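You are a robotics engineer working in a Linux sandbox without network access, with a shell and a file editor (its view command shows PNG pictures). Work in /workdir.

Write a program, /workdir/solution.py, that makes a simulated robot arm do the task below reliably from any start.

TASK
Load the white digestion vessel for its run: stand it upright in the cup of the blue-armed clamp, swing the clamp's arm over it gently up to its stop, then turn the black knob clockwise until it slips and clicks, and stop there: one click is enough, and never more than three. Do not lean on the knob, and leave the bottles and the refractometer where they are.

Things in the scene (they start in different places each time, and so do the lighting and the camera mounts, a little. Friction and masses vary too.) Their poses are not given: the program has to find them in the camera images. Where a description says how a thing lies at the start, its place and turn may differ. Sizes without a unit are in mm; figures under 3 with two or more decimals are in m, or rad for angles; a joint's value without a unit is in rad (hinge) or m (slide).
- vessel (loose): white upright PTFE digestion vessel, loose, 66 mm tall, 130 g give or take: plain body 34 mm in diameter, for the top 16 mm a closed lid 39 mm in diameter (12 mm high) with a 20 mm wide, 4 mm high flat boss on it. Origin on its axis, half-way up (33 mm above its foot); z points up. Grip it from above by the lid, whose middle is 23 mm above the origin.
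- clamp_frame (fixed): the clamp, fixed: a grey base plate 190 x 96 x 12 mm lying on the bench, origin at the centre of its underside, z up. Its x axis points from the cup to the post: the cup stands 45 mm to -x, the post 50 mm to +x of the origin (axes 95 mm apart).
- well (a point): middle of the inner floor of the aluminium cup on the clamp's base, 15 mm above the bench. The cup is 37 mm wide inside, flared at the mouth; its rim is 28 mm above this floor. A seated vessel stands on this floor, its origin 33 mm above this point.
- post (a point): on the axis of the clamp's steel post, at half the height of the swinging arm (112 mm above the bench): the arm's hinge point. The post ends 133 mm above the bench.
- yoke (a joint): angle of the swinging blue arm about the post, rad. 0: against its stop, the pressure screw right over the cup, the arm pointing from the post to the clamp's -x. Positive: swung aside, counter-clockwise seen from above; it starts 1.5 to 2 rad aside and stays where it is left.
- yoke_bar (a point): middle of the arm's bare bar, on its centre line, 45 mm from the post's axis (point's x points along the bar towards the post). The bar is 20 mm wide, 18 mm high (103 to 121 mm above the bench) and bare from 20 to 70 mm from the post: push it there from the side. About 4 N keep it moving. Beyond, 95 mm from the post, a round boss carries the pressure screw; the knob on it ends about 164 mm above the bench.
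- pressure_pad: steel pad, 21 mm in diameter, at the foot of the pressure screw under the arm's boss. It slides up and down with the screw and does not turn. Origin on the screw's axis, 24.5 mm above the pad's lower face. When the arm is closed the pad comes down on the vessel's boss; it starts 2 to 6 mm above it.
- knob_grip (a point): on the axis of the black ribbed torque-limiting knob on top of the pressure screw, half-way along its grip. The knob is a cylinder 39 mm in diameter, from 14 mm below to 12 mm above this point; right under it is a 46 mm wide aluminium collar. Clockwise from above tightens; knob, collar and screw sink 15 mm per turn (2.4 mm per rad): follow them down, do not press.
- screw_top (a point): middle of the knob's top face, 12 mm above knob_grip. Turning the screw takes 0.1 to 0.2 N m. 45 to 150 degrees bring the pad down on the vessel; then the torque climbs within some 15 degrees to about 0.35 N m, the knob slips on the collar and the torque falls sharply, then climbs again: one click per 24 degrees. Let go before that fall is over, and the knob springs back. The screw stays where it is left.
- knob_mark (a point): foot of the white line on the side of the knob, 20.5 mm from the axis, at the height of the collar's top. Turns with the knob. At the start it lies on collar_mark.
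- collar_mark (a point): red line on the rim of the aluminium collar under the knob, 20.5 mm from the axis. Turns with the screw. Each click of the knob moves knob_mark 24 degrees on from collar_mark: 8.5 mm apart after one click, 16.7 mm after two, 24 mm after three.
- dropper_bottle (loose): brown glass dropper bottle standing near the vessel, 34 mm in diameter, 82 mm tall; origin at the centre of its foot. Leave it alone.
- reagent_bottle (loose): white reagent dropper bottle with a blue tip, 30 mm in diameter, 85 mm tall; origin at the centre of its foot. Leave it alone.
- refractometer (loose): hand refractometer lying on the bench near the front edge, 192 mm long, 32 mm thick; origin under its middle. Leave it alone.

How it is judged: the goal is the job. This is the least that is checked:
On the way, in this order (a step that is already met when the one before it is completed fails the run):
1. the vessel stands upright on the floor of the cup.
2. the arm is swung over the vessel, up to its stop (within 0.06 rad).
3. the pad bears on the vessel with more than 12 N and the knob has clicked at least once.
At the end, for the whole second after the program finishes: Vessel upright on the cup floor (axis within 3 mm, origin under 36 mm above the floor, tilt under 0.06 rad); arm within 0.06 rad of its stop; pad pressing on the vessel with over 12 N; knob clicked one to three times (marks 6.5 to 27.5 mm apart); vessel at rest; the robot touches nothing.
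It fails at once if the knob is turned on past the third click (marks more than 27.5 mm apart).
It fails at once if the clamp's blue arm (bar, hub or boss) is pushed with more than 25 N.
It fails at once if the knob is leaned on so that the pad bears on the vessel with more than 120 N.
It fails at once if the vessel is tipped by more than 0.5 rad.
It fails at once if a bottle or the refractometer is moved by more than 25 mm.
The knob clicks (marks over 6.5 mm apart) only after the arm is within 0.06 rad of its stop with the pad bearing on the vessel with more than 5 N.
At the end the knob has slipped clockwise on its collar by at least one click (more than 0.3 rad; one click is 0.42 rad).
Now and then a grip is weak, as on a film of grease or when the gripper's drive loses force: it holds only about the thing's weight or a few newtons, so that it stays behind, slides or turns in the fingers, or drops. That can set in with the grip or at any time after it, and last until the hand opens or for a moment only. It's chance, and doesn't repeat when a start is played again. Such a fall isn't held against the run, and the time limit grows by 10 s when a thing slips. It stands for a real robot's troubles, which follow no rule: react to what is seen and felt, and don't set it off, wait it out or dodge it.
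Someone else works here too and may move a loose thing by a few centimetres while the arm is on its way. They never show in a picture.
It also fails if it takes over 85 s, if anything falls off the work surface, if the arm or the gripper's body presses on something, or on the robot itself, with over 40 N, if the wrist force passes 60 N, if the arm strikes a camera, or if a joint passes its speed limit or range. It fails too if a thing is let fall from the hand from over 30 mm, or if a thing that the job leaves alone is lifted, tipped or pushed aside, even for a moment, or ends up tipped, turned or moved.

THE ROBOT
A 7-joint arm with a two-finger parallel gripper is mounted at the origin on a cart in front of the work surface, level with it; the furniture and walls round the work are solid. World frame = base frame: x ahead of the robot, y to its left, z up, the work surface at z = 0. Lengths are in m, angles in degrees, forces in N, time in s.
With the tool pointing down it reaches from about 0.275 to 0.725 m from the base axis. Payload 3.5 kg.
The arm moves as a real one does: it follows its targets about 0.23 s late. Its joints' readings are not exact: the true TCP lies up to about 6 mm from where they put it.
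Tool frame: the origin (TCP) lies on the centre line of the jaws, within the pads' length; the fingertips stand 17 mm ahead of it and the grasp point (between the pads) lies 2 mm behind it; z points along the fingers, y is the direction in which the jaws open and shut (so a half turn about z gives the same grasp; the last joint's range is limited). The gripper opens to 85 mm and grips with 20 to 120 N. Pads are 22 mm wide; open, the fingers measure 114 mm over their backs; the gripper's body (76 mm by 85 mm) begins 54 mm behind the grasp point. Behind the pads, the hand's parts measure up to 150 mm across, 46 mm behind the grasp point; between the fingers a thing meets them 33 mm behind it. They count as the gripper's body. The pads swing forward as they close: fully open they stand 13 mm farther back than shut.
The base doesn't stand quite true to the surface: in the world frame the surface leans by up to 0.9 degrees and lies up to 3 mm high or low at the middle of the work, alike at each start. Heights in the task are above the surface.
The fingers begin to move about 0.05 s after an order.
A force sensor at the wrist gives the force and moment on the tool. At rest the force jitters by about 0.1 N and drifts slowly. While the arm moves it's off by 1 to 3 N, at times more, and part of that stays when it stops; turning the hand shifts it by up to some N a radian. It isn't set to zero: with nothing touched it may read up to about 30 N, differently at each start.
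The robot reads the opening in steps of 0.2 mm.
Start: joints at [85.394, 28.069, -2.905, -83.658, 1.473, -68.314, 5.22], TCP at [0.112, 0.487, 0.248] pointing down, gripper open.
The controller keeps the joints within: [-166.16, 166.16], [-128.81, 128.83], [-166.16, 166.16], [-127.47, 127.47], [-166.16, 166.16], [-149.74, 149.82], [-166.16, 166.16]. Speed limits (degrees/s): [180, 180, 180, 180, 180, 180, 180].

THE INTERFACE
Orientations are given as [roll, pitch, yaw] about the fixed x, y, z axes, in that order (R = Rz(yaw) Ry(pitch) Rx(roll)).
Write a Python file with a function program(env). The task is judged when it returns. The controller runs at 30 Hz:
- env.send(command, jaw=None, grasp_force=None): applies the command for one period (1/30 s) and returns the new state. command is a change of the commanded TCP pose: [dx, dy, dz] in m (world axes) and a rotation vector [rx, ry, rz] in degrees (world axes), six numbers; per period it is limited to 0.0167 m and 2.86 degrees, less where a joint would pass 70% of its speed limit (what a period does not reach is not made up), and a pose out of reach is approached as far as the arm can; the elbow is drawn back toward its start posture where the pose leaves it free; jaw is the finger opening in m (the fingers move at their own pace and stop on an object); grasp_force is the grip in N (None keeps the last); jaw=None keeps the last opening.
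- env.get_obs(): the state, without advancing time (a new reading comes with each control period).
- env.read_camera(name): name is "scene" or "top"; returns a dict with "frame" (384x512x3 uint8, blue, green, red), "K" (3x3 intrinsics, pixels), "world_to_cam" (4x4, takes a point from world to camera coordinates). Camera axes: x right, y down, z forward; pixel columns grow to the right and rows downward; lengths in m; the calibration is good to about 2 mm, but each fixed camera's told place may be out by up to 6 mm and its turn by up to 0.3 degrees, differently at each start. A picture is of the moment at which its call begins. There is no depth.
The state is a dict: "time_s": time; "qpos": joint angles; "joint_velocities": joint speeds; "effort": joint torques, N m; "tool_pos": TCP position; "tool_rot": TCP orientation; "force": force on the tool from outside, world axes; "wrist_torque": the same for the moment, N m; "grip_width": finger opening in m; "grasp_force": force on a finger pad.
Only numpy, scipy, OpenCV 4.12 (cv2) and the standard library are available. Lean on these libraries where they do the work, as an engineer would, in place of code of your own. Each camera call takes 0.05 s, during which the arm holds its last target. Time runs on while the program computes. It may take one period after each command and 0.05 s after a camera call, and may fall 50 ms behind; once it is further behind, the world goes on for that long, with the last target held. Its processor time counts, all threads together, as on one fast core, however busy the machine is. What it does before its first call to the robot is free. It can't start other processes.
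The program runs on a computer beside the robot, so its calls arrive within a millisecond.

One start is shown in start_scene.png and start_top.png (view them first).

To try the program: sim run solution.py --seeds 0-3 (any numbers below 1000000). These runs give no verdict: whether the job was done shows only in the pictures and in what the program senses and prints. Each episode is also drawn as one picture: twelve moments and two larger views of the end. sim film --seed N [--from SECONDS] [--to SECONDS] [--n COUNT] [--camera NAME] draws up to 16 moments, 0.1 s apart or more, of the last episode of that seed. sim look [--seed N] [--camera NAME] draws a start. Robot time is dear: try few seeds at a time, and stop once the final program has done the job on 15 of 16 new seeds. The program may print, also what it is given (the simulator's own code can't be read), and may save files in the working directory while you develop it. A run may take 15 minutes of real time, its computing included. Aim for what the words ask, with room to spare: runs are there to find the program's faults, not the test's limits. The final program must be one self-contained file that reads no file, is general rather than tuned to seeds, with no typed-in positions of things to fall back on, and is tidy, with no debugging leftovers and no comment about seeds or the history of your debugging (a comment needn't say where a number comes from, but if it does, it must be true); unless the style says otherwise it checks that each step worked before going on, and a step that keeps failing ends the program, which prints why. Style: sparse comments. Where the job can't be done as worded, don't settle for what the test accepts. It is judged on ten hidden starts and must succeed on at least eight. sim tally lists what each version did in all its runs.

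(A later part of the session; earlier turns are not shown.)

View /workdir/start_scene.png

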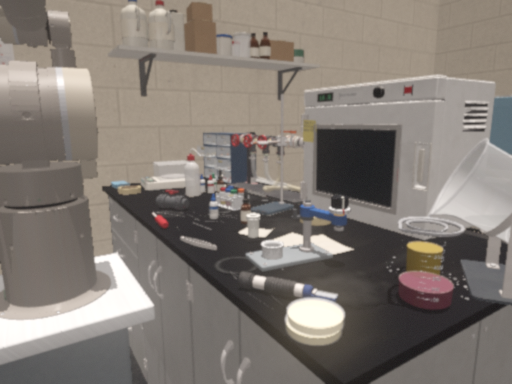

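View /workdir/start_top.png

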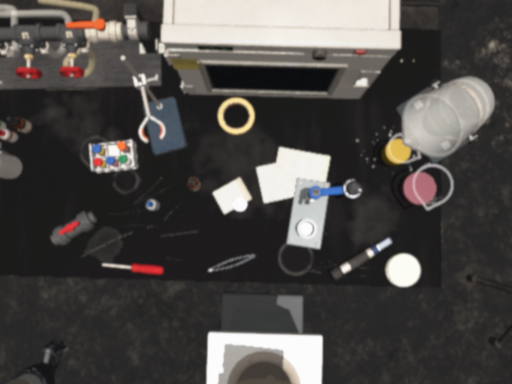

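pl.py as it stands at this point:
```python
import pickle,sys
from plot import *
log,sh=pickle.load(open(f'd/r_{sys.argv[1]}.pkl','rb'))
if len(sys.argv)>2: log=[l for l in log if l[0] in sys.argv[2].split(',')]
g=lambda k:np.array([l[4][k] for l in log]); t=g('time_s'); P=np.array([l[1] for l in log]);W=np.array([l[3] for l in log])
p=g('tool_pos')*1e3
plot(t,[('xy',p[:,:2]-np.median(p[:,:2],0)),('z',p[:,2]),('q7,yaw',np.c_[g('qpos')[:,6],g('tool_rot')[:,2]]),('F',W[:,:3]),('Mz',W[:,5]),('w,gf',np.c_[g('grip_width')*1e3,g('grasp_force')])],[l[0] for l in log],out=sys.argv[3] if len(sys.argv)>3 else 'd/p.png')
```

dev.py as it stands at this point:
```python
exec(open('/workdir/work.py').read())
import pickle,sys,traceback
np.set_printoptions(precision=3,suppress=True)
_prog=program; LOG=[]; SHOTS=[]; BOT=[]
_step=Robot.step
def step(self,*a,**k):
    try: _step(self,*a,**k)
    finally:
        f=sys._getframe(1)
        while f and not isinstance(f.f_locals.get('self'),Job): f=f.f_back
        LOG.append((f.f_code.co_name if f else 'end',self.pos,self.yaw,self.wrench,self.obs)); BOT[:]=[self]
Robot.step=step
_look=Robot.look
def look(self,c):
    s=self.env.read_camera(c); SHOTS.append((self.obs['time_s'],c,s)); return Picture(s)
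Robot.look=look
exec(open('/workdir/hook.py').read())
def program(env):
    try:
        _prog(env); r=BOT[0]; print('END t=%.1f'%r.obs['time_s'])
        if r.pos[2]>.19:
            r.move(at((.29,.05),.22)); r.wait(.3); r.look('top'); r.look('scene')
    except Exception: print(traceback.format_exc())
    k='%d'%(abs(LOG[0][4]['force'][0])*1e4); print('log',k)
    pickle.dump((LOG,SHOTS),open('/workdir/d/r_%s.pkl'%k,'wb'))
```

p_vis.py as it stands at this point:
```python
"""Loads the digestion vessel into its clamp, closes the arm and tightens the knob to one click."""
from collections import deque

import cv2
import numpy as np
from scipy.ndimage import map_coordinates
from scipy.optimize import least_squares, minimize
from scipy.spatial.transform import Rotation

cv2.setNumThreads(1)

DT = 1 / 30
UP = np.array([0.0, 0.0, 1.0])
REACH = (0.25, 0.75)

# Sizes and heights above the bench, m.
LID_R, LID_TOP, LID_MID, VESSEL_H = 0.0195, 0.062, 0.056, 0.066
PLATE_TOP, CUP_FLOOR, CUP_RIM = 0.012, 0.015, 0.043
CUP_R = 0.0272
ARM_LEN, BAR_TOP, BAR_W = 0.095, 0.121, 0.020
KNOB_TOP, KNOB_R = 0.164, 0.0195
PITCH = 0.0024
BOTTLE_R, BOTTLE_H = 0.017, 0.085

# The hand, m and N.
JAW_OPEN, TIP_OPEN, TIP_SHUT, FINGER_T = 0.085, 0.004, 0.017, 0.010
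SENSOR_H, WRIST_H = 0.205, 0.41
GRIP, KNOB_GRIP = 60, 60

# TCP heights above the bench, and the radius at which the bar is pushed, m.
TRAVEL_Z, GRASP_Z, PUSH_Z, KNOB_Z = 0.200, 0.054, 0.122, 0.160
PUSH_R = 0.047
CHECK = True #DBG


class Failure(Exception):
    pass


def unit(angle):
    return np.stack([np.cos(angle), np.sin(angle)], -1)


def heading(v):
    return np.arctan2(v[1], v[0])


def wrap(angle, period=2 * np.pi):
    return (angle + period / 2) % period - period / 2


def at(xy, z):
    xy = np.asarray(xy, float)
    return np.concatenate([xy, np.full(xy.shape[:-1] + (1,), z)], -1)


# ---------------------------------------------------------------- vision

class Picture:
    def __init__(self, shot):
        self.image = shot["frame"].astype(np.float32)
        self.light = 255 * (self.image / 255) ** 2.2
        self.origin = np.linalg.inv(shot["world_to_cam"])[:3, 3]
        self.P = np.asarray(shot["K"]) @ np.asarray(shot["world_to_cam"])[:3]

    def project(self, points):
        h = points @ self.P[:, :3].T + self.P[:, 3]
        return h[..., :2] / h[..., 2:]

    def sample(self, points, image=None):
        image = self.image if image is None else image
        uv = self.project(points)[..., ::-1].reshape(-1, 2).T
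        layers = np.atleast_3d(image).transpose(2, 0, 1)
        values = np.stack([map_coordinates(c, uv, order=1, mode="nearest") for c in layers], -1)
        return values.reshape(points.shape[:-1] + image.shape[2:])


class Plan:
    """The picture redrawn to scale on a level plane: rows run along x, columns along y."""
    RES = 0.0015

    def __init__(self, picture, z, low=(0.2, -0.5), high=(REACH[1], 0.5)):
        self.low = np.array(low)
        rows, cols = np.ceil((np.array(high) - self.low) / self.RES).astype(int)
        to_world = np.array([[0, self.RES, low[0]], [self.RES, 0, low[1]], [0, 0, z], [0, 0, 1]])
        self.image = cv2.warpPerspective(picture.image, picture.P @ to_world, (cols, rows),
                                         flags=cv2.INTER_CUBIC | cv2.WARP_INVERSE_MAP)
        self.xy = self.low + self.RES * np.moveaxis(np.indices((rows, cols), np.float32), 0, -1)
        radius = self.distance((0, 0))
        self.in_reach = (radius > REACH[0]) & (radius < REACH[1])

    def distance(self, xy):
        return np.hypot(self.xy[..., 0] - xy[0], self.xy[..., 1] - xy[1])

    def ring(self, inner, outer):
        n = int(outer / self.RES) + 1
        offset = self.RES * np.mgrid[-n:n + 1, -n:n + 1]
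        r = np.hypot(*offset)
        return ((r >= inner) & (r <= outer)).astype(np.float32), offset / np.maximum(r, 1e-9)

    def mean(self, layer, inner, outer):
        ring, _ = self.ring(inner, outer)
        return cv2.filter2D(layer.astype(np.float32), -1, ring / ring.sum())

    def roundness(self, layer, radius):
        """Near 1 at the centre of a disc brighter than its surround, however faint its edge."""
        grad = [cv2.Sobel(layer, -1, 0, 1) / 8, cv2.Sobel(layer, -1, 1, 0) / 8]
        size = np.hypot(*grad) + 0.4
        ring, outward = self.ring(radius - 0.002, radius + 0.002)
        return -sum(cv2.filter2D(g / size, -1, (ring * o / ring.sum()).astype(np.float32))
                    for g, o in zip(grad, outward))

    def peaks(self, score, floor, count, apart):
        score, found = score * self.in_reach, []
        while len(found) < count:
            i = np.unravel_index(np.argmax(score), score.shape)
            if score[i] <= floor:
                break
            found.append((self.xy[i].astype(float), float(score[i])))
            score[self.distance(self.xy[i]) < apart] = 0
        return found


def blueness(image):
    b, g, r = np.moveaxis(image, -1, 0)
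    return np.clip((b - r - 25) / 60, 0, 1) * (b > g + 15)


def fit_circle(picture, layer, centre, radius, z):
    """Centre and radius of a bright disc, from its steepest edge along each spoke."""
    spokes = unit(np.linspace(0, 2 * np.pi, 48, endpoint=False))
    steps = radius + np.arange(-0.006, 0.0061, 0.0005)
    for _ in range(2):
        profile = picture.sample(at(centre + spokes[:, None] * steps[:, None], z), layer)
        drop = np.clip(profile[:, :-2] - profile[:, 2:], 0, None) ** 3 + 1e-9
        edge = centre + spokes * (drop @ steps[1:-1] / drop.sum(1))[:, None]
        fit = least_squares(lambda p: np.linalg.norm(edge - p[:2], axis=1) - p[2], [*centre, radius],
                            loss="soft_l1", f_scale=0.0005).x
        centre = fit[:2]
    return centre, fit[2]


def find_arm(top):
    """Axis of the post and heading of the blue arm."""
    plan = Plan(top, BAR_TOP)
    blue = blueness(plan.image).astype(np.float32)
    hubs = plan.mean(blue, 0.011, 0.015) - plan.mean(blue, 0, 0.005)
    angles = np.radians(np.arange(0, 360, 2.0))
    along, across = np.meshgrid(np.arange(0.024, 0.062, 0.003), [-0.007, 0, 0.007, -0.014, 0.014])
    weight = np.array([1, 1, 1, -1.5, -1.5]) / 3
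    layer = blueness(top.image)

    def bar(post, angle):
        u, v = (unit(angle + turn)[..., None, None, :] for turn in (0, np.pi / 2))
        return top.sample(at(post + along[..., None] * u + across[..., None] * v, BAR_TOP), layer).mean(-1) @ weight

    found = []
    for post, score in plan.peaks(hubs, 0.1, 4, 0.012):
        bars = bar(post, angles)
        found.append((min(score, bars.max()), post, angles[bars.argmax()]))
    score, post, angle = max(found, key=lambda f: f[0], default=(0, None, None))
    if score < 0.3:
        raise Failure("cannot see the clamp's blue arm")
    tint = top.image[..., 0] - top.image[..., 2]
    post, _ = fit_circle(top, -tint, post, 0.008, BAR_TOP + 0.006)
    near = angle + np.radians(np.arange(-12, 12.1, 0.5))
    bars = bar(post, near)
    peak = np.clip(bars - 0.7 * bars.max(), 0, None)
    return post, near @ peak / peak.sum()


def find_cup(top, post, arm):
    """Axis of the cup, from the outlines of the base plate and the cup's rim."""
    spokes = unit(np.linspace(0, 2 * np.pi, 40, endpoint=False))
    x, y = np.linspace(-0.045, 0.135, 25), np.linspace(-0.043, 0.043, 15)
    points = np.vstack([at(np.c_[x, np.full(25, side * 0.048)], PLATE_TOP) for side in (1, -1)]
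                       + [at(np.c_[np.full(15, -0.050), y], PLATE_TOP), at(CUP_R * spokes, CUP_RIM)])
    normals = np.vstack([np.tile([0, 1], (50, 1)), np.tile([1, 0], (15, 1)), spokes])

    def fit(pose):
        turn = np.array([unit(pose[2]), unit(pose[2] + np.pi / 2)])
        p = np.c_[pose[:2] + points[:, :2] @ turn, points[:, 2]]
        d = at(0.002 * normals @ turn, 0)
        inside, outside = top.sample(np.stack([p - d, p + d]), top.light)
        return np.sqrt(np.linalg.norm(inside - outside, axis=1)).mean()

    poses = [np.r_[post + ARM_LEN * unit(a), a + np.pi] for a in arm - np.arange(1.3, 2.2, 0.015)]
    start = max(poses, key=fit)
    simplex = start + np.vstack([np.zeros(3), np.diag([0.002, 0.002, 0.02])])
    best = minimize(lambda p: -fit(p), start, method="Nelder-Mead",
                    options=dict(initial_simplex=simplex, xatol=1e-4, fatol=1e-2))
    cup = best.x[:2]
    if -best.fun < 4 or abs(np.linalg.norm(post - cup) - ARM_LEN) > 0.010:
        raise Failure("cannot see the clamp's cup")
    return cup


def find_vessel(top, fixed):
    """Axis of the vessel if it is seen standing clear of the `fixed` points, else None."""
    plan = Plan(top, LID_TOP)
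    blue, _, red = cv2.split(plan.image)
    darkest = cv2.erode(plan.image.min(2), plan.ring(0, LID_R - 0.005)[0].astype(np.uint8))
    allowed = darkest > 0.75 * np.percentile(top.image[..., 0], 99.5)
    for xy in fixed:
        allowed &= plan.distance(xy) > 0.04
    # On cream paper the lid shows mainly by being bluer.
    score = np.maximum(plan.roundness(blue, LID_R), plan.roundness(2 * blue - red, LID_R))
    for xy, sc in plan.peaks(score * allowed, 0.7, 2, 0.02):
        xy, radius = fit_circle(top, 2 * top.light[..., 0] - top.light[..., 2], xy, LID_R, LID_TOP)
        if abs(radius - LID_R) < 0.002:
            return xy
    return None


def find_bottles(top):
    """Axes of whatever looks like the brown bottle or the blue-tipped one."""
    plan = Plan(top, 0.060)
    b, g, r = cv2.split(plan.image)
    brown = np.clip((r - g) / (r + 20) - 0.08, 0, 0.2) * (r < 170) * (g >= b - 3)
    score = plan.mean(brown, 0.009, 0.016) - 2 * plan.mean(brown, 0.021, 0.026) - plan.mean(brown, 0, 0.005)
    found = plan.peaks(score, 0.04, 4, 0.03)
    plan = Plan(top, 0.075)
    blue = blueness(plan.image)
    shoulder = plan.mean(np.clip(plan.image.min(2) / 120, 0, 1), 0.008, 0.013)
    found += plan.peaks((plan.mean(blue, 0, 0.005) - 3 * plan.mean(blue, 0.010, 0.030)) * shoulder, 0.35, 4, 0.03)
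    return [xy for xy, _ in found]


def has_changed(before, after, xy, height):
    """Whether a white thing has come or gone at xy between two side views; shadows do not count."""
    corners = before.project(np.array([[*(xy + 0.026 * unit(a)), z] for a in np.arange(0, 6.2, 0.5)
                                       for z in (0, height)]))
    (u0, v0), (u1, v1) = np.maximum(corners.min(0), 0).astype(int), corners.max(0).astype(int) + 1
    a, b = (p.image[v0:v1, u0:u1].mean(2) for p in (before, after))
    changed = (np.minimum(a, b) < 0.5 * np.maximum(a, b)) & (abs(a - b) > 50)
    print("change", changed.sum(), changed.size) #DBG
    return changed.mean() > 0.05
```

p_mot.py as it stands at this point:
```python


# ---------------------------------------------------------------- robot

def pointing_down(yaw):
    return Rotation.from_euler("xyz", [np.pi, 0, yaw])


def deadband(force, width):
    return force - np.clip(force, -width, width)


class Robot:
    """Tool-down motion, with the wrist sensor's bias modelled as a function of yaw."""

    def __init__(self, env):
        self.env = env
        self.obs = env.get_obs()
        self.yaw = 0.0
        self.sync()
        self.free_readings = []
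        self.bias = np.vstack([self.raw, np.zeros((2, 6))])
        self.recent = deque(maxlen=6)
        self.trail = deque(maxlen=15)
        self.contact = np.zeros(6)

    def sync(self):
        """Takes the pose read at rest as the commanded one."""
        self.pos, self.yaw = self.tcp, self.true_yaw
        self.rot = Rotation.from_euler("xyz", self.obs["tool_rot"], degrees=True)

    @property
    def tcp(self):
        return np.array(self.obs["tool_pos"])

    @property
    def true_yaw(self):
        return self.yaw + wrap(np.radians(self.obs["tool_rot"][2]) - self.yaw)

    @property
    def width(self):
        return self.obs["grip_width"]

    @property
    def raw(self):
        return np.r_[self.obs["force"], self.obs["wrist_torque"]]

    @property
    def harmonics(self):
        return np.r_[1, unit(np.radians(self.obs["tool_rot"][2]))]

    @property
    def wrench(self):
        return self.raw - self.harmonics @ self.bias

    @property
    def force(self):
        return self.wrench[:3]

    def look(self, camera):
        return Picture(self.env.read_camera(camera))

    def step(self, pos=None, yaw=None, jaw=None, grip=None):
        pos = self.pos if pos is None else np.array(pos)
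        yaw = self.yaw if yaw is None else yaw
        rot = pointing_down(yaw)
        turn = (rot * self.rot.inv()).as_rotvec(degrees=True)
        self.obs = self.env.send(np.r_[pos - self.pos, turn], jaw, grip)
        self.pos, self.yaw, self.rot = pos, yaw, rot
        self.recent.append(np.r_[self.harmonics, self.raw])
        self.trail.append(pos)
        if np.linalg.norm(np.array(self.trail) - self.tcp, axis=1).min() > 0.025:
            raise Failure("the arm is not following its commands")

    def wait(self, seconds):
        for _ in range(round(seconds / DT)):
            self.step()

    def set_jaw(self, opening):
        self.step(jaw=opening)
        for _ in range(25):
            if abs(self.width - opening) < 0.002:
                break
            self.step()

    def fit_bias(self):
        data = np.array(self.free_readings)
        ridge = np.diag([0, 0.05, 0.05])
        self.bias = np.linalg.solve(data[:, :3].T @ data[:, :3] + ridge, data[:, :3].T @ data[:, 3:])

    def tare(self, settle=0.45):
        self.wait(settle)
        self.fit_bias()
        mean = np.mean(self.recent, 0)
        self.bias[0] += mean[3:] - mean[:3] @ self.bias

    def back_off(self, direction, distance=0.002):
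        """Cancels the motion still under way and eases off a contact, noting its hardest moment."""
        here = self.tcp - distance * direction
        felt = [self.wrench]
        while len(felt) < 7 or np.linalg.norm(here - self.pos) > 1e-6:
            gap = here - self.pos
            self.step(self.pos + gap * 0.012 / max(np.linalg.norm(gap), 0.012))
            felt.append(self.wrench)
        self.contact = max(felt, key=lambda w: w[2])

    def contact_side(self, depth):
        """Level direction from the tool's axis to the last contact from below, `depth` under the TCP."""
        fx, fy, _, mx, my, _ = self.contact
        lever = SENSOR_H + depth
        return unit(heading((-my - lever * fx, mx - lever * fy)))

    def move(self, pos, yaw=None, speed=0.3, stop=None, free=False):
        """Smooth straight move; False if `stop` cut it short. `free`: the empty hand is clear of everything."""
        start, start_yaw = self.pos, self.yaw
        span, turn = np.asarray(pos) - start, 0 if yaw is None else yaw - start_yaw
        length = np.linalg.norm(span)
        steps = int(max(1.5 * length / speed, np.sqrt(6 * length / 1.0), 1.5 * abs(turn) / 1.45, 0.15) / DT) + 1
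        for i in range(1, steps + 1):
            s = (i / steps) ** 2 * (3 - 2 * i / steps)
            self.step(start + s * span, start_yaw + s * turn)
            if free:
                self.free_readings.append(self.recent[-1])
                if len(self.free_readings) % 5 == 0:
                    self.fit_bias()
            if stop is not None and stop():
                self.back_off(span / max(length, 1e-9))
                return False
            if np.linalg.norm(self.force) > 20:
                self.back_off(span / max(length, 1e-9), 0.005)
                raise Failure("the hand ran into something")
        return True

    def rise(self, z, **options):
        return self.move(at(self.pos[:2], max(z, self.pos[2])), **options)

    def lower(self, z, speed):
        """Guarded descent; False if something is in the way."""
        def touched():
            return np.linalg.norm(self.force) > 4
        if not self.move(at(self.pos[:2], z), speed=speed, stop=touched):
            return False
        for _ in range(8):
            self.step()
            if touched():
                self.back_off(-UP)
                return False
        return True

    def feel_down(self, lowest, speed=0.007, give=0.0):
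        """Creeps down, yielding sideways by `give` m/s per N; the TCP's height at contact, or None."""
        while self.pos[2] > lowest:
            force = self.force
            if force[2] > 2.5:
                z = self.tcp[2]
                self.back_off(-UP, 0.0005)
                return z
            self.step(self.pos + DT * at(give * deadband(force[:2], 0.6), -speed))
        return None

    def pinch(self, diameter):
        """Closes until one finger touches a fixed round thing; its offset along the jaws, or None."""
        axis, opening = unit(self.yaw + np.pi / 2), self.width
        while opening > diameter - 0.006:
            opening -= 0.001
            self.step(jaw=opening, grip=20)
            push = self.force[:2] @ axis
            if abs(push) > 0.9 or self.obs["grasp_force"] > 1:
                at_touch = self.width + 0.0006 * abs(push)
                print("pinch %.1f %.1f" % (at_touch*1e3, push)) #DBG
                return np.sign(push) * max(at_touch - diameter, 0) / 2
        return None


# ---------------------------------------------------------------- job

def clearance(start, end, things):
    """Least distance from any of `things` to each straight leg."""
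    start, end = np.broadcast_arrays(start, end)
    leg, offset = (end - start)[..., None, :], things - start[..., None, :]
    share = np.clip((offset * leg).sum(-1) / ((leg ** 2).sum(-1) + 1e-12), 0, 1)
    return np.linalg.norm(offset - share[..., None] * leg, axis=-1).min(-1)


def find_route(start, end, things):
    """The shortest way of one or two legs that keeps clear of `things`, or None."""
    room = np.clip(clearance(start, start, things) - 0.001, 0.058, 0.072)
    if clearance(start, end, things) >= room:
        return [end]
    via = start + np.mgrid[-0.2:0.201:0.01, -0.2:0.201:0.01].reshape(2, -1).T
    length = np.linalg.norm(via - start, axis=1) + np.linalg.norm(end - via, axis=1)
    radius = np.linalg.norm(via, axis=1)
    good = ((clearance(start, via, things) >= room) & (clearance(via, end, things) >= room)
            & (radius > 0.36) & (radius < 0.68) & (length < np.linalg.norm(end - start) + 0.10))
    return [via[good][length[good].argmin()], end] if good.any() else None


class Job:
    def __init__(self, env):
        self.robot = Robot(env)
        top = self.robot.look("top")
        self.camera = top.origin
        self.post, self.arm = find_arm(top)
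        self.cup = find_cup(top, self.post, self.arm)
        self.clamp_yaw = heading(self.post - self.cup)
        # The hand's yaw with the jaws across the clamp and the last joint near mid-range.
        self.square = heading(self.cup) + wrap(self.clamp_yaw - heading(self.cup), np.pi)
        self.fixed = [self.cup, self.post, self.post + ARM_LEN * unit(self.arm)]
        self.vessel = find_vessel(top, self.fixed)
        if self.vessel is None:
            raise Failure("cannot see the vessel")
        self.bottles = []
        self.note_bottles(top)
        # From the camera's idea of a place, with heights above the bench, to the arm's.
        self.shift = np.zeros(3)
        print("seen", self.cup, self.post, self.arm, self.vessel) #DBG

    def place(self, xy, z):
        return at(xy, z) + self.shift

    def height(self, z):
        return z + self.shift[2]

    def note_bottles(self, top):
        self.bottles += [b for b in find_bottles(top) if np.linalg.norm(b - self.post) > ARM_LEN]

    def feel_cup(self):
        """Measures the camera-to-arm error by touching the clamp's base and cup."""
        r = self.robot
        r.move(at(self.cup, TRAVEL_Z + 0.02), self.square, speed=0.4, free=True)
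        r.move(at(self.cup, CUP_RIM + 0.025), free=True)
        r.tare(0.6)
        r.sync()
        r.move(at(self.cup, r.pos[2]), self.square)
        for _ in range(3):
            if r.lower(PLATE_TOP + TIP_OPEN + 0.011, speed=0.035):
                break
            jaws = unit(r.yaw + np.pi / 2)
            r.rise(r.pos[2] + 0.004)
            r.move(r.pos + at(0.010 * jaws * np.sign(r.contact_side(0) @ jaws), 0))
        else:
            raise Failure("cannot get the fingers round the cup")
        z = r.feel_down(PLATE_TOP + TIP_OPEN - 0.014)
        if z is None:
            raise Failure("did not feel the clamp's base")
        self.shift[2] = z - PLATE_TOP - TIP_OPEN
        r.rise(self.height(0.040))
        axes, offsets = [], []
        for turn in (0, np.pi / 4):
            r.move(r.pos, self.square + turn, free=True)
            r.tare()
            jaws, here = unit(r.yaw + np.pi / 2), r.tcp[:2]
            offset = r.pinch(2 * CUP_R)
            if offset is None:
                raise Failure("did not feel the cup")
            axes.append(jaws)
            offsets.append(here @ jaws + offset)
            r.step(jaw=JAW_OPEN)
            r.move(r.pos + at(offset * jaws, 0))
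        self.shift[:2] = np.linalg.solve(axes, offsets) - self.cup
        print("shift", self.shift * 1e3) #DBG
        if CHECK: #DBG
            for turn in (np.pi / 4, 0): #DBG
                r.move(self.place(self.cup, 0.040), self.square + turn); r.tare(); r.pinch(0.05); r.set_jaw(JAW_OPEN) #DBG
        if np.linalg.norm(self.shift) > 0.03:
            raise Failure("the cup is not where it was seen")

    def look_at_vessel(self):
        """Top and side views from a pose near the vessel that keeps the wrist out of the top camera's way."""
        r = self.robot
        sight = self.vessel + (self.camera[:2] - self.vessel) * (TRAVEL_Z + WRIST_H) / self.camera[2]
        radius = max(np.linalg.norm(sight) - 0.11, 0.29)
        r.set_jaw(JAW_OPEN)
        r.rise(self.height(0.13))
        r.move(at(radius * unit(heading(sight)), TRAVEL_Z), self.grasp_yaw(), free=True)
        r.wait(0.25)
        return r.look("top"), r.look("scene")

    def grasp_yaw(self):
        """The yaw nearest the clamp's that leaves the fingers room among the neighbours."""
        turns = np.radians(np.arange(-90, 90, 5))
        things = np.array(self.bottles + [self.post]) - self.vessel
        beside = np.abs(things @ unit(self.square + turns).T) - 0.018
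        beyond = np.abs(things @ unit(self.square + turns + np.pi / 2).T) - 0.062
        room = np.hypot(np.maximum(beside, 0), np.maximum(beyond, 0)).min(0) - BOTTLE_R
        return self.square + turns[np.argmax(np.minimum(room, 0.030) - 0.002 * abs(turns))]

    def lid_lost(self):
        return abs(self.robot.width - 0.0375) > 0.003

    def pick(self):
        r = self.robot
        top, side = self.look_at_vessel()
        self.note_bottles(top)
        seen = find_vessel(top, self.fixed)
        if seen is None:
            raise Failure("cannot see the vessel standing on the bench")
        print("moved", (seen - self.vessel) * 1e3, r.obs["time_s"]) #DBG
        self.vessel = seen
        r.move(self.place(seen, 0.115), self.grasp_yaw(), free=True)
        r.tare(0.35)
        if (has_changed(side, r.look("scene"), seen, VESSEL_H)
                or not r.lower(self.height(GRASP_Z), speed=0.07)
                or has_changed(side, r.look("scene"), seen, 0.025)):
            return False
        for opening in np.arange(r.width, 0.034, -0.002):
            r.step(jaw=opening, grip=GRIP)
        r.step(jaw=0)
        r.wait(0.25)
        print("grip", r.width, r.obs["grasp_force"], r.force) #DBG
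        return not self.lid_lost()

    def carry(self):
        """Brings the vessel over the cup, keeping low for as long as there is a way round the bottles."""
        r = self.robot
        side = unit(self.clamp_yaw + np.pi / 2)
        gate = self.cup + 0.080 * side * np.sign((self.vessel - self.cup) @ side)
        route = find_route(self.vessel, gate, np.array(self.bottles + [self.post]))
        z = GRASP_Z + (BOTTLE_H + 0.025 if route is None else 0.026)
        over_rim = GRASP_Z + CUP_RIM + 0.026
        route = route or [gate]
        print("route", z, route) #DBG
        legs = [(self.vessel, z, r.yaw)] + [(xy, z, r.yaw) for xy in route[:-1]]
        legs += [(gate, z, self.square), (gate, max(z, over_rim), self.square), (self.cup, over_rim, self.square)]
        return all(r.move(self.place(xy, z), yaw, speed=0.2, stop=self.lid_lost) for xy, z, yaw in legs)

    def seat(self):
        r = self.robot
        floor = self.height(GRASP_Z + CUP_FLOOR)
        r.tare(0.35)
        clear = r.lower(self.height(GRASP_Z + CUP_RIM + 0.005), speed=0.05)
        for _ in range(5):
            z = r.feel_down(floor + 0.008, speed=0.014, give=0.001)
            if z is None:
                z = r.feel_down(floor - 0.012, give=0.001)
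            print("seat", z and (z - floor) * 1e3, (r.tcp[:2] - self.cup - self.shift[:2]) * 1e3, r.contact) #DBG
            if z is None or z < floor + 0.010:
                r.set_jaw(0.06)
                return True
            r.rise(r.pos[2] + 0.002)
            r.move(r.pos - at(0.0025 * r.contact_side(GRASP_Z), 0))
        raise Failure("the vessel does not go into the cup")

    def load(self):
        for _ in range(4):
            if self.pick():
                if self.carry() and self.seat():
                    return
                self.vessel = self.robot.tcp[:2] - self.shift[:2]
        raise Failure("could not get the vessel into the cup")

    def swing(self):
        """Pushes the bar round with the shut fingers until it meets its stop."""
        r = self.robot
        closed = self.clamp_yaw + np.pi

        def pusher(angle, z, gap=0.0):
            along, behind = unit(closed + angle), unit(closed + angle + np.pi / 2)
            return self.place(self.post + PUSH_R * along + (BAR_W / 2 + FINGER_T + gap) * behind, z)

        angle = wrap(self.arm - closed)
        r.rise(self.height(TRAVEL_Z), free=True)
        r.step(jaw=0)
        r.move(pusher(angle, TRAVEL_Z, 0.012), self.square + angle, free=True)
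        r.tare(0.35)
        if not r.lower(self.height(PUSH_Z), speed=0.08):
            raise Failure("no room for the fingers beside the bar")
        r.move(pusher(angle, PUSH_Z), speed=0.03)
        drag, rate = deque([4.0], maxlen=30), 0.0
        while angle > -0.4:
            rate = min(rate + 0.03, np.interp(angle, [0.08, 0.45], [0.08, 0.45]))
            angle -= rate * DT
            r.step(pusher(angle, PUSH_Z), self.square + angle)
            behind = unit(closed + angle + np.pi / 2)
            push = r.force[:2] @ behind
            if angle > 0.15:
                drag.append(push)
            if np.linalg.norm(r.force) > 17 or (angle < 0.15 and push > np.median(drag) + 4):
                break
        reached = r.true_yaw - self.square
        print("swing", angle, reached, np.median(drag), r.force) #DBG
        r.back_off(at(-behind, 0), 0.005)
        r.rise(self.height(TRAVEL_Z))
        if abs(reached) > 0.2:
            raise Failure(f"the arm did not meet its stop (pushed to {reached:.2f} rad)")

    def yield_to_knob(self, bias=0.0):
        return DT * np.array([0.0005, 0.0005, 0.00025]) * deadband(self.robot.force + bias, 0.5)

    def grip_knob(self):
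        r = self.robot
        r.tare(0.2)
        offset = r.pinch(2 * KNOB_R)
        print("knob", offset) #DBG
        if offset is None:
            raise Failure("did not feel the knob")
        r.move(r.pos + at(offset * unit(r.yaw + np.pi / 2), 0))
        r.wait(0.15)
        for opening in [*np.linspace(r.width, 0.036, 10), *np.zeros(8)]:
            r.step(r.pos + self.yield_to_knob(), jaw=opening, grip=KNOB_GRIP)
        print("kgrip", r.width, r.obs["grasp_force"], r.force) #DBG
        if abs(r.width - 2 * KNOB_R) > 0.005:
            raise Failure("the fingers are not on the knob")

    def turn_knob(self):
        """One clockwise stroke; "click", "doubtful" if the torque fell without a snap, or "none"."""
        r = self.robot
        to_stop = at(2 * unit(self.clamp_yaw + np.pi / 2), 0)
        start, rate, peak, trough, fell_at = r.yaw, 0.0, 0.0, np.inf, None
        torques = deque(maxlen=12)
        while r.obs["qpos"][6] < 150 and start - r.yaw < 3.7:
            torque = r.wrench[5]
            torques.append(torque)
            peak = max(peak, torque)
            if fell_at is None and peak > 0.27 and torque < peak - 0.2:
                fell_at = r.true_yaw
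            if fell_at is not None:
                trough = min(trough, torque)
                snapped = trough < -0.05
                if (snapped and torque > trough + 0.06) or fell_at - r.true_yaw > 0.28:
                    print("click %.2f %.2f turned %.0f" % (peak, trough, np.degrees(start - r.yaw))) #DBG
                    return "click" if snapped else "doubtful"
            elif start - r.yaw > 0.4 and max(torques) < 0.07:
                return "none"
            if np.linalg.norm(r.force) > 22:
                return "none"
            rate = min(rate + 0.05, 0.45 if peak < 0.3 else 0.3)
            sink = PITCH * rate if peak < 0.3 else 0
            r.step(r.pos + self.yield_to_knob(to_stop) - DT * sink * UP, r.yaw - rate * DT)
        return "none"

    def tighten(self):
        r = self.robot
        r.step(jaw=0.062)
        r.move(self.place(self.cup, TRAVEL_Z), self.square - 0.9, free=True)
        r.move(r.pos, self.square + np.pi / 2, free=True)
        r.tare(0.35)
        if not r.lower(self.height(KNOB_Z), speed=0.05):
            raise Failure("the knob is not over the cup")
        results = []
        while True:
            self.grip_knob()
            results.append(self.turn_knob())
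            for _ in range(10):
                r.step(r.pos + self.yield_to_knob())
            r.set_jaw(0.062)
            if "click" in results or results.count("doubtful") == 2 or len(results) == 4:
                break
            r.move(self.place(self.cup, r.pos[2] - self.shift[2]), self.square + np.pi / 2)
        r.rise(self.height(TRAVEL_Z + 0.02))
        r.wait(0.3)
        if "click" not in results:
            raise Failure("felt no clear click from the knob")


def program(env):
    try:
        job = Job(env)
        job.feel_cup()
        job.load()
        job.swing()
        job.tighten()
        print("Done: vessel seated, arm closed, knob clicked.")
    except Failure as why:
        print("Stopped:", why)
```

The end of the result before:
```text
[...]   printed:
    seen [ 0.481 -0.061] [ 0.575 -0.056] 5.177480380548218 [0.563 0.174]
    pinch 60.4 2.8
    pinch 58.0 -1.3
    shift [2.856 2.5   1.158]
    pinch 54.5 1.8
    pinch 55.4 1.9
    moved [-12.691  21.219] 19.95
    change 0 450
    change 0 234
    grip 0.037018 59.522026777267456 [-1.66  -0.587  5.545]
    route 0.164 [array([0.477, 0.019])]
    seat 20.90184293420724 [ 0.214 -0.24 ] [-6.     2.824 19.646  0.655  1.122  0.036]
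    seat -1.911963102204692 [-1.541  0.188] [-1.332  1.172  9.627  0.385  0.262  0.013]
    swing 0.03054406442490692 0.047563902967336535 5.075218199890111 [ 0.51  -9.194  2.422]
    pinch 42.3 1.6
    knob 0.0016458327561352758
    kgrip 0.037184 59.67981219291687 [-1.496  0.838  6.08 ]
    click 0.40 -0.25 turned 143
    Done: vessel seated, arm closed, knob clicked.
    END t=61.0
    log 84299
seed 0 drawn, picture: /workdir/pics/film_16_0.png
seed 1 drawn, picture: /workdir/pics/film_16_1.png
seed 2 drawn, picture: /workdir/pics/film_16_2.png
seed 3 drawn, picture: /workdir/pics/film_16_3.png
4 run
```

```bash
cd /workdir; python3 pl.py 84299 seat,swing,tighten,grip_knob,turn_knob; cat > ends.py <<'E'
import pickle,sys
exec(open('work.py').read())
R=[]
for k in sys.argv[1:]:
    log,sh=pickle.load(open(f'd/r_{k}.pkl','rb'))
    t0=Picture(sh[0][2]); post,arm=find_arm(t0); cup=find_cup(t0,post,arm)
    top,sc=Picture(sh[-2][2]),Picture(sh[-1][2])
    try: p2,a2=find_arm(top); ang=wrap(a2-heading(cup-post))
    except Failure: ang=9
    def crop(p,z,h,w):
        c=p.project(at(cup,z)); return cv2.resize(cv2.getRectSubPix(p.image,(w,h),tuple(c.astype(float))),None,fx=240/w,fy=240/w,interpolation=cv2.INTER_CUBIC)
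    im=np.clip(np.vstack([crop(top,.15,28,28),crop(sc,.085,72,44)]),0,255).astype(np.uint8)
    cv2.putText(im,'%s %.3f'%(k,ang),(3,14),0,.5,(0,200,0),2); R.append(im)
R+=[R[0]*0]*(-len(R)%8 if len(R)>8 else 0)
cv2.imwrite('d/a.png',np.vstack([np.hstack(R[i:i+8]) for i in range(0,len(R),8)]))
E
python3 ends.py 92783 27764 6054 84299
```

View /workdir/d/p.png

View /workdir/d/a.png

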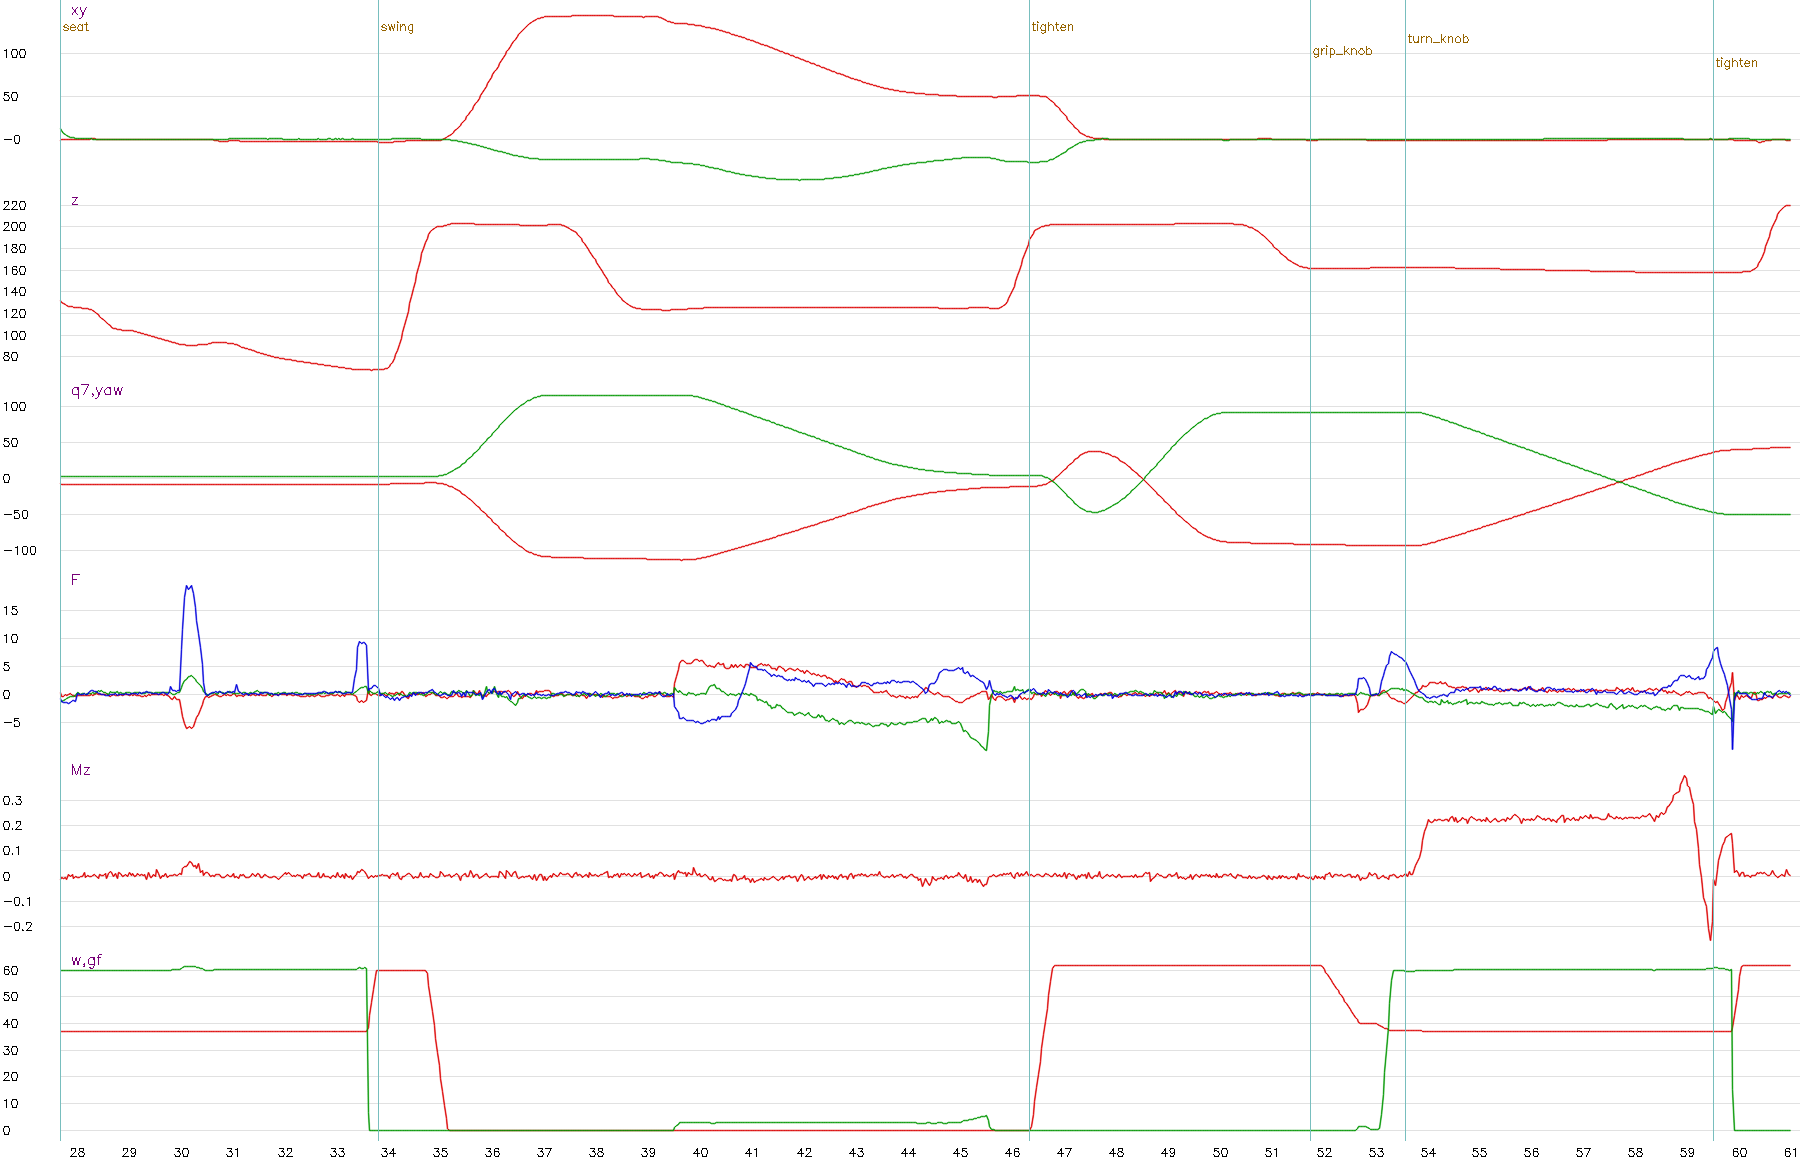

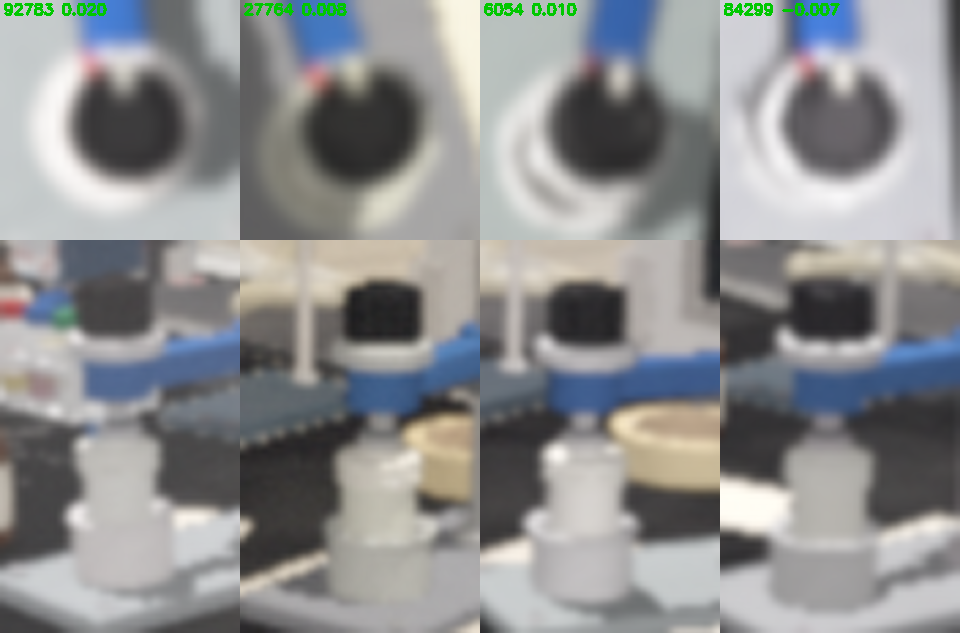

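```bash
cd /workdir; python3 - <<'E'
s=open('p_vis.py').read().replace("CHECK = True #DBG\n","")
open('p_vis.py','w').write(s)
s=open('p_mot.py').read()
a=s.index("        if CHECK"); b=s.index("        if np.linalg.norm(self.shift)"); s=s[:a]+s[b:]
a=s.index("def find_route"); b=s.index("class Job")
s=s[:a]+'''def find_route(start, gates, goal, things):
    """The shortest way from start by one turning point and one of the gates to goal, clear of `things`."""
    room = np.clip(clearance(start, start, things) - 0.001, 0.058, 0.072)
    via = start + 0.01 * np.mgrid[-20:21, -20:21].reshape(2, -1).T
    radius = np.linalg.norm(via, axis=1)
    via = via[(clearance(start, via, things) >= room) & (radius > 0.35) & (radius < 0.68)]
    best, route = np.linalg.norm(goal - start) + 0.2, None
    for gate in gates:
        first = np.linalg.norm(via - start, axis=1)
        length = first + np.linalg.norm(gate - via, axis=1) + np.linalg.norm(goal - gate) + 0.02 * (first > 0)
        length[(clearance(via, gate, things) < room) | (clearance(via, gate, goal[None]) < GATE_R - 0.005)] = np.inf
        if len(via) and length.min() < best and clearance(gate, goal, things) >= 0.058:
            best, route = length.min(), [via[length.argmin()], gate]
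    return route


'''+s[b:]
s=s.replace('''        r.set_jaw(JAW_OPEN)
        r.rise(self.height(0.13))
''','''        r.rise(self.height(0.13))
        r.step(jaw=JAW_OPEN)
''')
a=s.index("    def pick(self)"); b=s.index("    def swing")
s=s[:a]+'''    def grip_weak(self):
        return self.lid_lost() or self.robot.obs["grasp_force"] < GRIP / 4

    def ground(self, xy):
        """Height of what a vessel at xy stands on."""
        x, y = np.array([unit(self.clamp_yaw), unit(self.clamp_yaw + np.pi / 2)]) @ (xy - self.cup)
        return PLATE_TOP if abs(x - 0.045) < 0.095 and abs(y) < 0.048 else 0.0

    def pick(self, side):
        """Grips the lid; False if the vessel has moved since the side view was taken, or is missed."""
        r = self.robot
        r.move(self.place(self.vessel, 0.115), self.grasp_yaw(), free=True)
        r.tare(0.35)
        if (has_changed(side, r.look("scene"), self.vessel, VESSEL_H)
                or not r.lower(self.height(GRASP_Z + self.ground(self.vessel)), speed=0.07)
                or has_changed(side, r.look("scene"), self.vessel, 0.025)):
            return False
        for opening in np.arange(r.width, 0.034, -0.002):
            r.step(jaw=opening, grip=GRIP)
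        r.step(jaw=0)
        r.wait(0.25)
        print("grip", r.width, r.obs["grasp_force"], r.force) #DBG
        return not self.grip_weak()

    def carry(self):
        """Brings the vessel over the cup, keeping low while there is a way round the bottles."""
        r = self.robot
        side = np.sign((self.vessel - self.cup) @ unit(self.clamp_yaw + np.pi / 2))
        gates = [self.cup + GATE_R * unit(self.clamp_yaw + side * a) for a in np.radians(np.arange(90, 181, 15))]
        things = np.array(self.bottles + [self.post])
        route = find_route(self.vessel, [g for g in gates if np.linalg.norm(g) > 0.34], self.cup, things)
        low = route is not None and self.ground(self.vessel) == 0
        z = GRASP_Z + SLIDE + (0 if low else BOTTLE_H)
        via, gate = route or (self.vessel, gates[0])
        print("route", z, route) #DBG
        if not r.rise(self.height(z), speed=0.15, stop=self.grip_weak):
            return False
        r.wait(0.25)
        print("weight", np.mean(r.recent, 0)[5] - r.harmonics @ r.bias[:, 2]) #DBG
        legs = [(via, z, r.yaw), (gate, z, r.yaw)]
        z = max(z, GRASP_Z + SLIDE + CUP_RIM)
        legs += [(gate, z, self.square), (self.cup, z, self.square)]
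        for xy, z, yaw in legs:
            if not r.move(self.place(xy, z), yaw, speed=0.2, stop=self.grip_weak if low and z < 0.1 else self.lid_lost):
                return False
        return True

    def let_go(self):
        """Sets down whatever is still in the fingers and opens them."""
        r = self.robot
        if not self.lid_lost() and r.pos[2] > self.height(GRASP_Z + 0.010):
            if r.lower(self.height(GRASP_Z + 0.008), speed=0.07):
                r.feel_down(self.height(GRASP_Z - 0.004))
        r.set_jaw(max(r.width, 0.052))

    def seat(self):
        """Lowers the vessel into the cup and lets go; True if it was felt to land at the floor's height."""
        r = self.robot
        floor = self.height(GRASP_Z + CUP_FLOOR)
        r.tare(0.35)
        r.lower(self.height(GRASP_Z + CUP_RIM + 0.004), speed=0.06)
        last = np.inf
        for _ in range(6):
            z = r.feel_down(floor + 0.006, speed=0.012, give=0.001) or r.feel_down(floor - 0.010, give=0.001)
            print("seat", z and (z - floor) * 1e3, (r.tcp[:2] - self.cup - self.shift[:2]) * 1e3, r.contact) #DBG
            if z is None or z < floor + 0.012 or self.lid_lost():
                break
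            # A vessel that has slid down in the fingers meets the floor early: level, and walled in.
            if z < floor + SLIDE and abs(z - last) < 0.0005:
                break
            last = z
            r.rise(r.pos[2] + 0.002)
            r.move(r.pos - at(0.002 * r.contact_side(GRASP_Z), 0))
            r.wait(0.25)
            if z < floor + SLIDE and np.linalg.norm(r.force[:2]) > 2.5:
                r.feel_down(floor - 0.010, give=0.001)
                break
        else:
            raise Failure("the vessel does not go into the cup")
        landed = z is not None and abs(z - floor) < 0.006 and not self.lid_lost()
        r.set_jaw(0.06)
        return landed

    def is_seated(self):
        """Feels with the shut fingers whether the vessel's top is where a seated one's would be."""
        r = self.robot
        top = CUP_FLOOR + VESSEL_H + TIP_SHUT
        r.rise(self.height(top + 0.04))
        r.step(jaw=0)
        r.move(self.place(self.cup, top + 0.04), self.square)
        r.tare()
        z = r.feel_down(self.height(top - 0.005)) if r.lower(self.height(top + 0.005), speed=0.04) else None
        print("top", z and (z - self.height(top)) * 1e3) #DBG
        return z is not None

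    def load(self):
        r = self.robot
        for _ in range(5):
            top, side = self.look_at_vessel()
            self.note_bottles(top)
            seen = find_vessel(top, self.fixed)
            if seen is None:
                if np.linalg.norm(self.vessel - self.cup) < GATE_R and self.is_seated():
                    return
                raise Failure("the vessel is neither standing on the bench nor in the cup")
            print("moved", (seen - self.vessel) * 1e3, r.obs["time_s"]) #DBG
            self.vessel = seen
            if not (self.pick(side) and self.carry()):
                print("retry", r.obs["time_s"], r.width, r.obs["grasp_force"]) #DBG
                self.let_go()
            elif self.seat() or self.is_seated():
                return
            self.vessel = r.tcp[:2] - self.shift[:2]
        raise Failure("could not get the vessel into the cup")

'''+s[b:]
s=s.replace('''        length = np.linalg.norm(span)
        steps''','''        length = np.linalg.norm(span)
        if length < 1e-6 and abs(turn) < 1e-6:
            return True
        steps''')
open('p_mot.py','w').write(s)
s=open('p_vis.py').read().replace("PUSH_R = 0.047\n","PUSH_R = 0.047\n# The vessel is carried SLIDE clear of things, as far as it can slip and still be held, and is raised\n# over the cup's rim at a gate GATE_R from the cup.\nSLIDE, GATE_R = 0.026, 0.090\n")
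open('p_vis.py','w').write(s)
E
cat p_vis.py p_mot.py > work.py; sim run dev.py --seeds 4-7,22,45,11,28 | grep -v -e pinch -e drawn -e printed -e kgrip
```

```text
seed 4: ran (54.95 s, 0.4 s of it while the program computed)
  peaks (forces smoothed over 0.04 s; joint_speed as a share of its limit): {'wrist_N': 15.47, 'joint_speed': 0.43}
    seen [0.535 0.025] [0.625 0.   ] 4.845761996898528 [0.429 0.102]
    shift [ 8.921 -5.344  2.667]
    moved [0.015 0.006] 14.7167
    change 0 600
    change 0 285
    grip 0.037018 59.32616472244263 [-2.253  1.358 12.698]
    route 0.08 [array([0.429, 0.102]), array([0.458, 0.071])]
    weight -0.5143186199729968
    seat 1.4357944269648844 [ 0.588 -0.001] [-2.331  1.211 10.425  0.242  0.513 -0.   ]
    swing 0.044360019373172924 0.061601491110633844 4.522898942441727 [-1.179 -8.706 -3.03 ]
    knob 0.0019232738188605554
    click 0.38 -0.24 turned 108
    Done: vessel seated, arm closed, knob clicked.
    END t=52.0
    log 211089
seed 5: ran (55.07 s, 0.28 s of it while the program computed)
  peaks (forces smoothed over 0.04 s; joint_speed as a share of its limit): {'wrist_N': 12.94, 'joint_speed': 0.44}
    seen [ 0.478 -0.12 ] [ 0.571 -0.133] 4.640719358093225 [0.605 0.1  ]
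    shift [ 3.692 -4.672  0.771]
    moved [-0.003  0.009] 15.2833
    change 0 486
    change 0 252
    grip 0.037018 59.98298406600952 [0.516 0.612 4.238]
    route 0.08 [array([0.605, 0.1  ]), array([ 0.491, -0.031])]
    weight -0.8010494027666732
    seat -2.238976160792161 [ 0.545 -0.13 ] [-1.593  2.312 11.893  0.466  0.396 -0.004]
    swing 0.04609959799020848 0.06402056103296395 4.234876960513848 [-1.194 -8.336 -2.922]
    knob 0.0013015952347570567
    click 0.38 -0.25 turned 87
    Done: vessel seated, arm closed, knob clicked.
    END t=52.1
    log 42906
seed 6: ran (65.87 s, 0.38 s of it while the program computed)
  peaks (forces smoothed over 0.04 s; joint_speed as a share of its limit): {'wrist_N': 17.43, 'joint_speed': 0.42}
    seen [ 0.455 -0.022] [ 0.548 -0.03 ] 4.620893370719726 [0.561 0.212]
    shift [1.743 0.375 1.257]
    moved [-0.015  0.029] 15.05
    change 0 468
    change 0 234
    grip 0.038512 11.33478730916977 [-0.325  0.259 -0.703]
    retry 19.6417 0.038512 11.33478730916977
    moved [-0.424  0.423] 21.9417
    change 0 468
    change 0 234
    grip 0.037018 59.96029436588287 [-1.056 -0.383  6.482]
    route 0.08 [array([0.441, 0.203]), array([0.439, 0.066])]
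    weight -0.86252969987927
    seat 20.532384374568725 [ 0.317 -0.159] [-5.308  2.941 19.526  0.647  1.025  0.042]
    seat -2.2857722655023616 [-1.018  0.443] [-1.633  0.884 11.211  0.323  0.371  0.023]
    swing 0.042326370005918934 0.05801592373189163 4.427863408479171 [ 4.569 -8.743 -5.31 ]
    knob 0.0018621891397319137
    click 0.37 -0.25 turned 155
    Done: vessel seated, arm closed, knob clicked.
    END t=63.1
    log 94891
seed 7: ran (64.24 s, 0.36 s of it while the program computed)
  peaks (forces smoothed over 0.04 s; joint_speed as a share of its limit): {'wrist_N': 17.66, 'joint_speed': 0.42}
    seen [ 0.423 -0.153] [ 0.515 -0.169] 4.781816182744646 [0.525 0.292]
    shift [-0.801 -3.847 -0.154]
    moved [ 0.005 -0.005] 16.0333
    change 0 408
    change 0 204
    grip 0.037184 59.9199253320694 [-1.966  0.429  8.728]
    route 0.08 [array([0.425, 0.232]), array([ 0.415, -0.064])]
    weight -0.2555843506127624
    seat 23.31671457318622 [ 0.197 -0.441] [-3.865  2.467 16.973  0.637  0.631  0.033]
    seat 18.70516849661871 [-1.681 -0.41 ] [-5.247  4.    19.698  0.879  0.905  0.043]
    seat -4.280786956789795 [-2.874  0.115] [-1.626  2.996 15.302  0.638  0.331 -0.   ]
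    swing 0.046926672911690254 0.0647375950298604 5.179925855832138 [ 0.566 -9.611  2.241]
    knob 0.0016373745000712002
    click 0.38 -0.23 turned 168
    Done: vessel seated, arm closed, knob clicked.
    END t=61.3
    log 50241
seed 22: ran (55.87 s, 0.32 s of it while the program computed)
  peaks (forces smoothed over 0.04 s; joint_speed as a share of its limit): {'wrist_N': 12.39, 'joint_speed': 0.5}
    seen [ 0.544 -0.086] [ 0.637 -0.079] 4.791232818567814 [0.535 0.112]
    shift [ 3.576 -2.168  1.688]
    moved [-0.015 -0.126] 15.45
    change 0 504
    change 0 252
    grip 0.037018 59.871758222579956 [-0.437  1.139  5.932]
    route 0.08 [array([0.535, 0.111]), array([0.537, 0.004])]
    weight -0.87595498397814
    seat -0.3461041542470733 [0.651 0.035] [-0.782  0.96   5.542  0.196  0.167 -0.005]
    swing 0.039364721219560944 0.05717242244534673 4.879548339751353 [ 2.247 -8.982 -1.762]
    knob 0.0017515085291222136
    click 0.37 -0.24 turned 123
    Done: vessel seated, arm closed, knob clicked.
    END t=52.7
    log 80385
seed 45: ran (56.38 s, 0.29 s of it while the program computed)
  peaks (forces smoothed over 0.04 s; joint_speed as a share of its limit): {'wrist_N': 15.16, 'joint_speed': 0.42}
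    seen [ 0.532 -0.099] [ 0.623 -0.082] 4.89020438362824 [0.54  0.095]
    shift [-4.074  0.892  1.413]
    moved [ 0.124 -0.11 ] 15.3667
    change 0 513
    change 0 252
    grip 0.037018 59.85698997974396 [-2.286  1.08  10.701]
    route 0.08 [array([0.54 , 0.095]), array([ 0.516, -0.01 ])]
    weight -0.3690619696570927
    seat 22.029287467579845 [ 0.389 -0.42 ] [-4.869  2.562 16.149  0.571  1.005  0.046]
    seat -0.8369133293508052 [-0.904  0.39 ] [-2.224  2.016 11.658  0.442  0.456 -0.003]
    swing 0.04169896503805488 0.05924207120132802 4.966149287885317 [ 2.904 -9.053 -3.695]
    knob 0.0020324919663302944
    click 0.37 -0.24 turned 105
    Done: vessel seated, arm closed, knob clicked.
    END t=53.3
    log 88477
seed 11: ran (62.45 s, 0.33 s of it while the program computed)
  peaks (forces smoothed over 0.04 s; joint_speed as a share of its limit): {'wrist_N': 19.49, 'joint_speed': 0.43}
    seen [ 0.381 -0.183] [ 0.471 -0.21 ] 4.645410748203015 [0.584 0.193]
    shift [ 9.283 -3.549 -0.724]
    moved [-0.011  0.011] 15.8667
    change 0 450
    change 0 204
    grip 0.037184 59.90612804889679 [-0.723  0.774  5.507]
    route 0.08 [array([0.614, 0.143]), array([ 0.407, -0.097])]
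    weight -0.4399156065153722
    seat 20.769416391472255 [-0.023 -0.085] [-1.772  0.533  2.901  0.151  0.389 -0.009]
    seat 17.846588154566522 [-1.967 -1.034] [-3.932  5.225 21.38   1.053  0.671  0.024]
    seat -4.990842256442169 [-2.894  0.067] [-1.512  2.676 15.092  0.599  0.256  0.006]
    swing 0.050250226613977725 0.06861694777249938 4.928940804379425 [-1.256 -9.168  2.998]
    knob 0.0014126834267547822
    click 0.38 -0.24 turned 126
    Done: vessel seated, arm closed, knob clicked.
    END t=59.4
    log 139221
seed 28: ran (54.78 s, 0.3 s of it while the program computed)
  peaks (forces smoothed over 0.04 s; joint_speed as a share of its limit): {'wrist_N': 14.16, 'joint_speed': 0.44}
    seen [0.506 0.081] [0.595 0.054] 4.480948238479153 [0.619 0.185]
    shift [ 2.851 -9.978  1.631]
    moved [ 0.008 -0.003] 14.2667
    change 0 425
    change 0 221
    grip 0.037018 59.90409851074219 [-0.501  0.325  4.691]
    route 0.08 [array([0.619, 0.185]), array([0.532, 0.167])]
    weight -0.6622491015977054
    seat -1.2321934011072648 [0.36  0.085] [-2.413  0.867 10.57   0.235  0.486 -0.014]
    swing 0.007520708699370746 0.022819011666597222 3.9655837236630918 [ 2.62  -9.161 -3.696]
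    knob 0.0008439840941681272
    click 0.38 -0.24 turned 114
    Done: vessel seated, arm closed, knob clicked.
    END t=51.9
    log 169099
8 run
```

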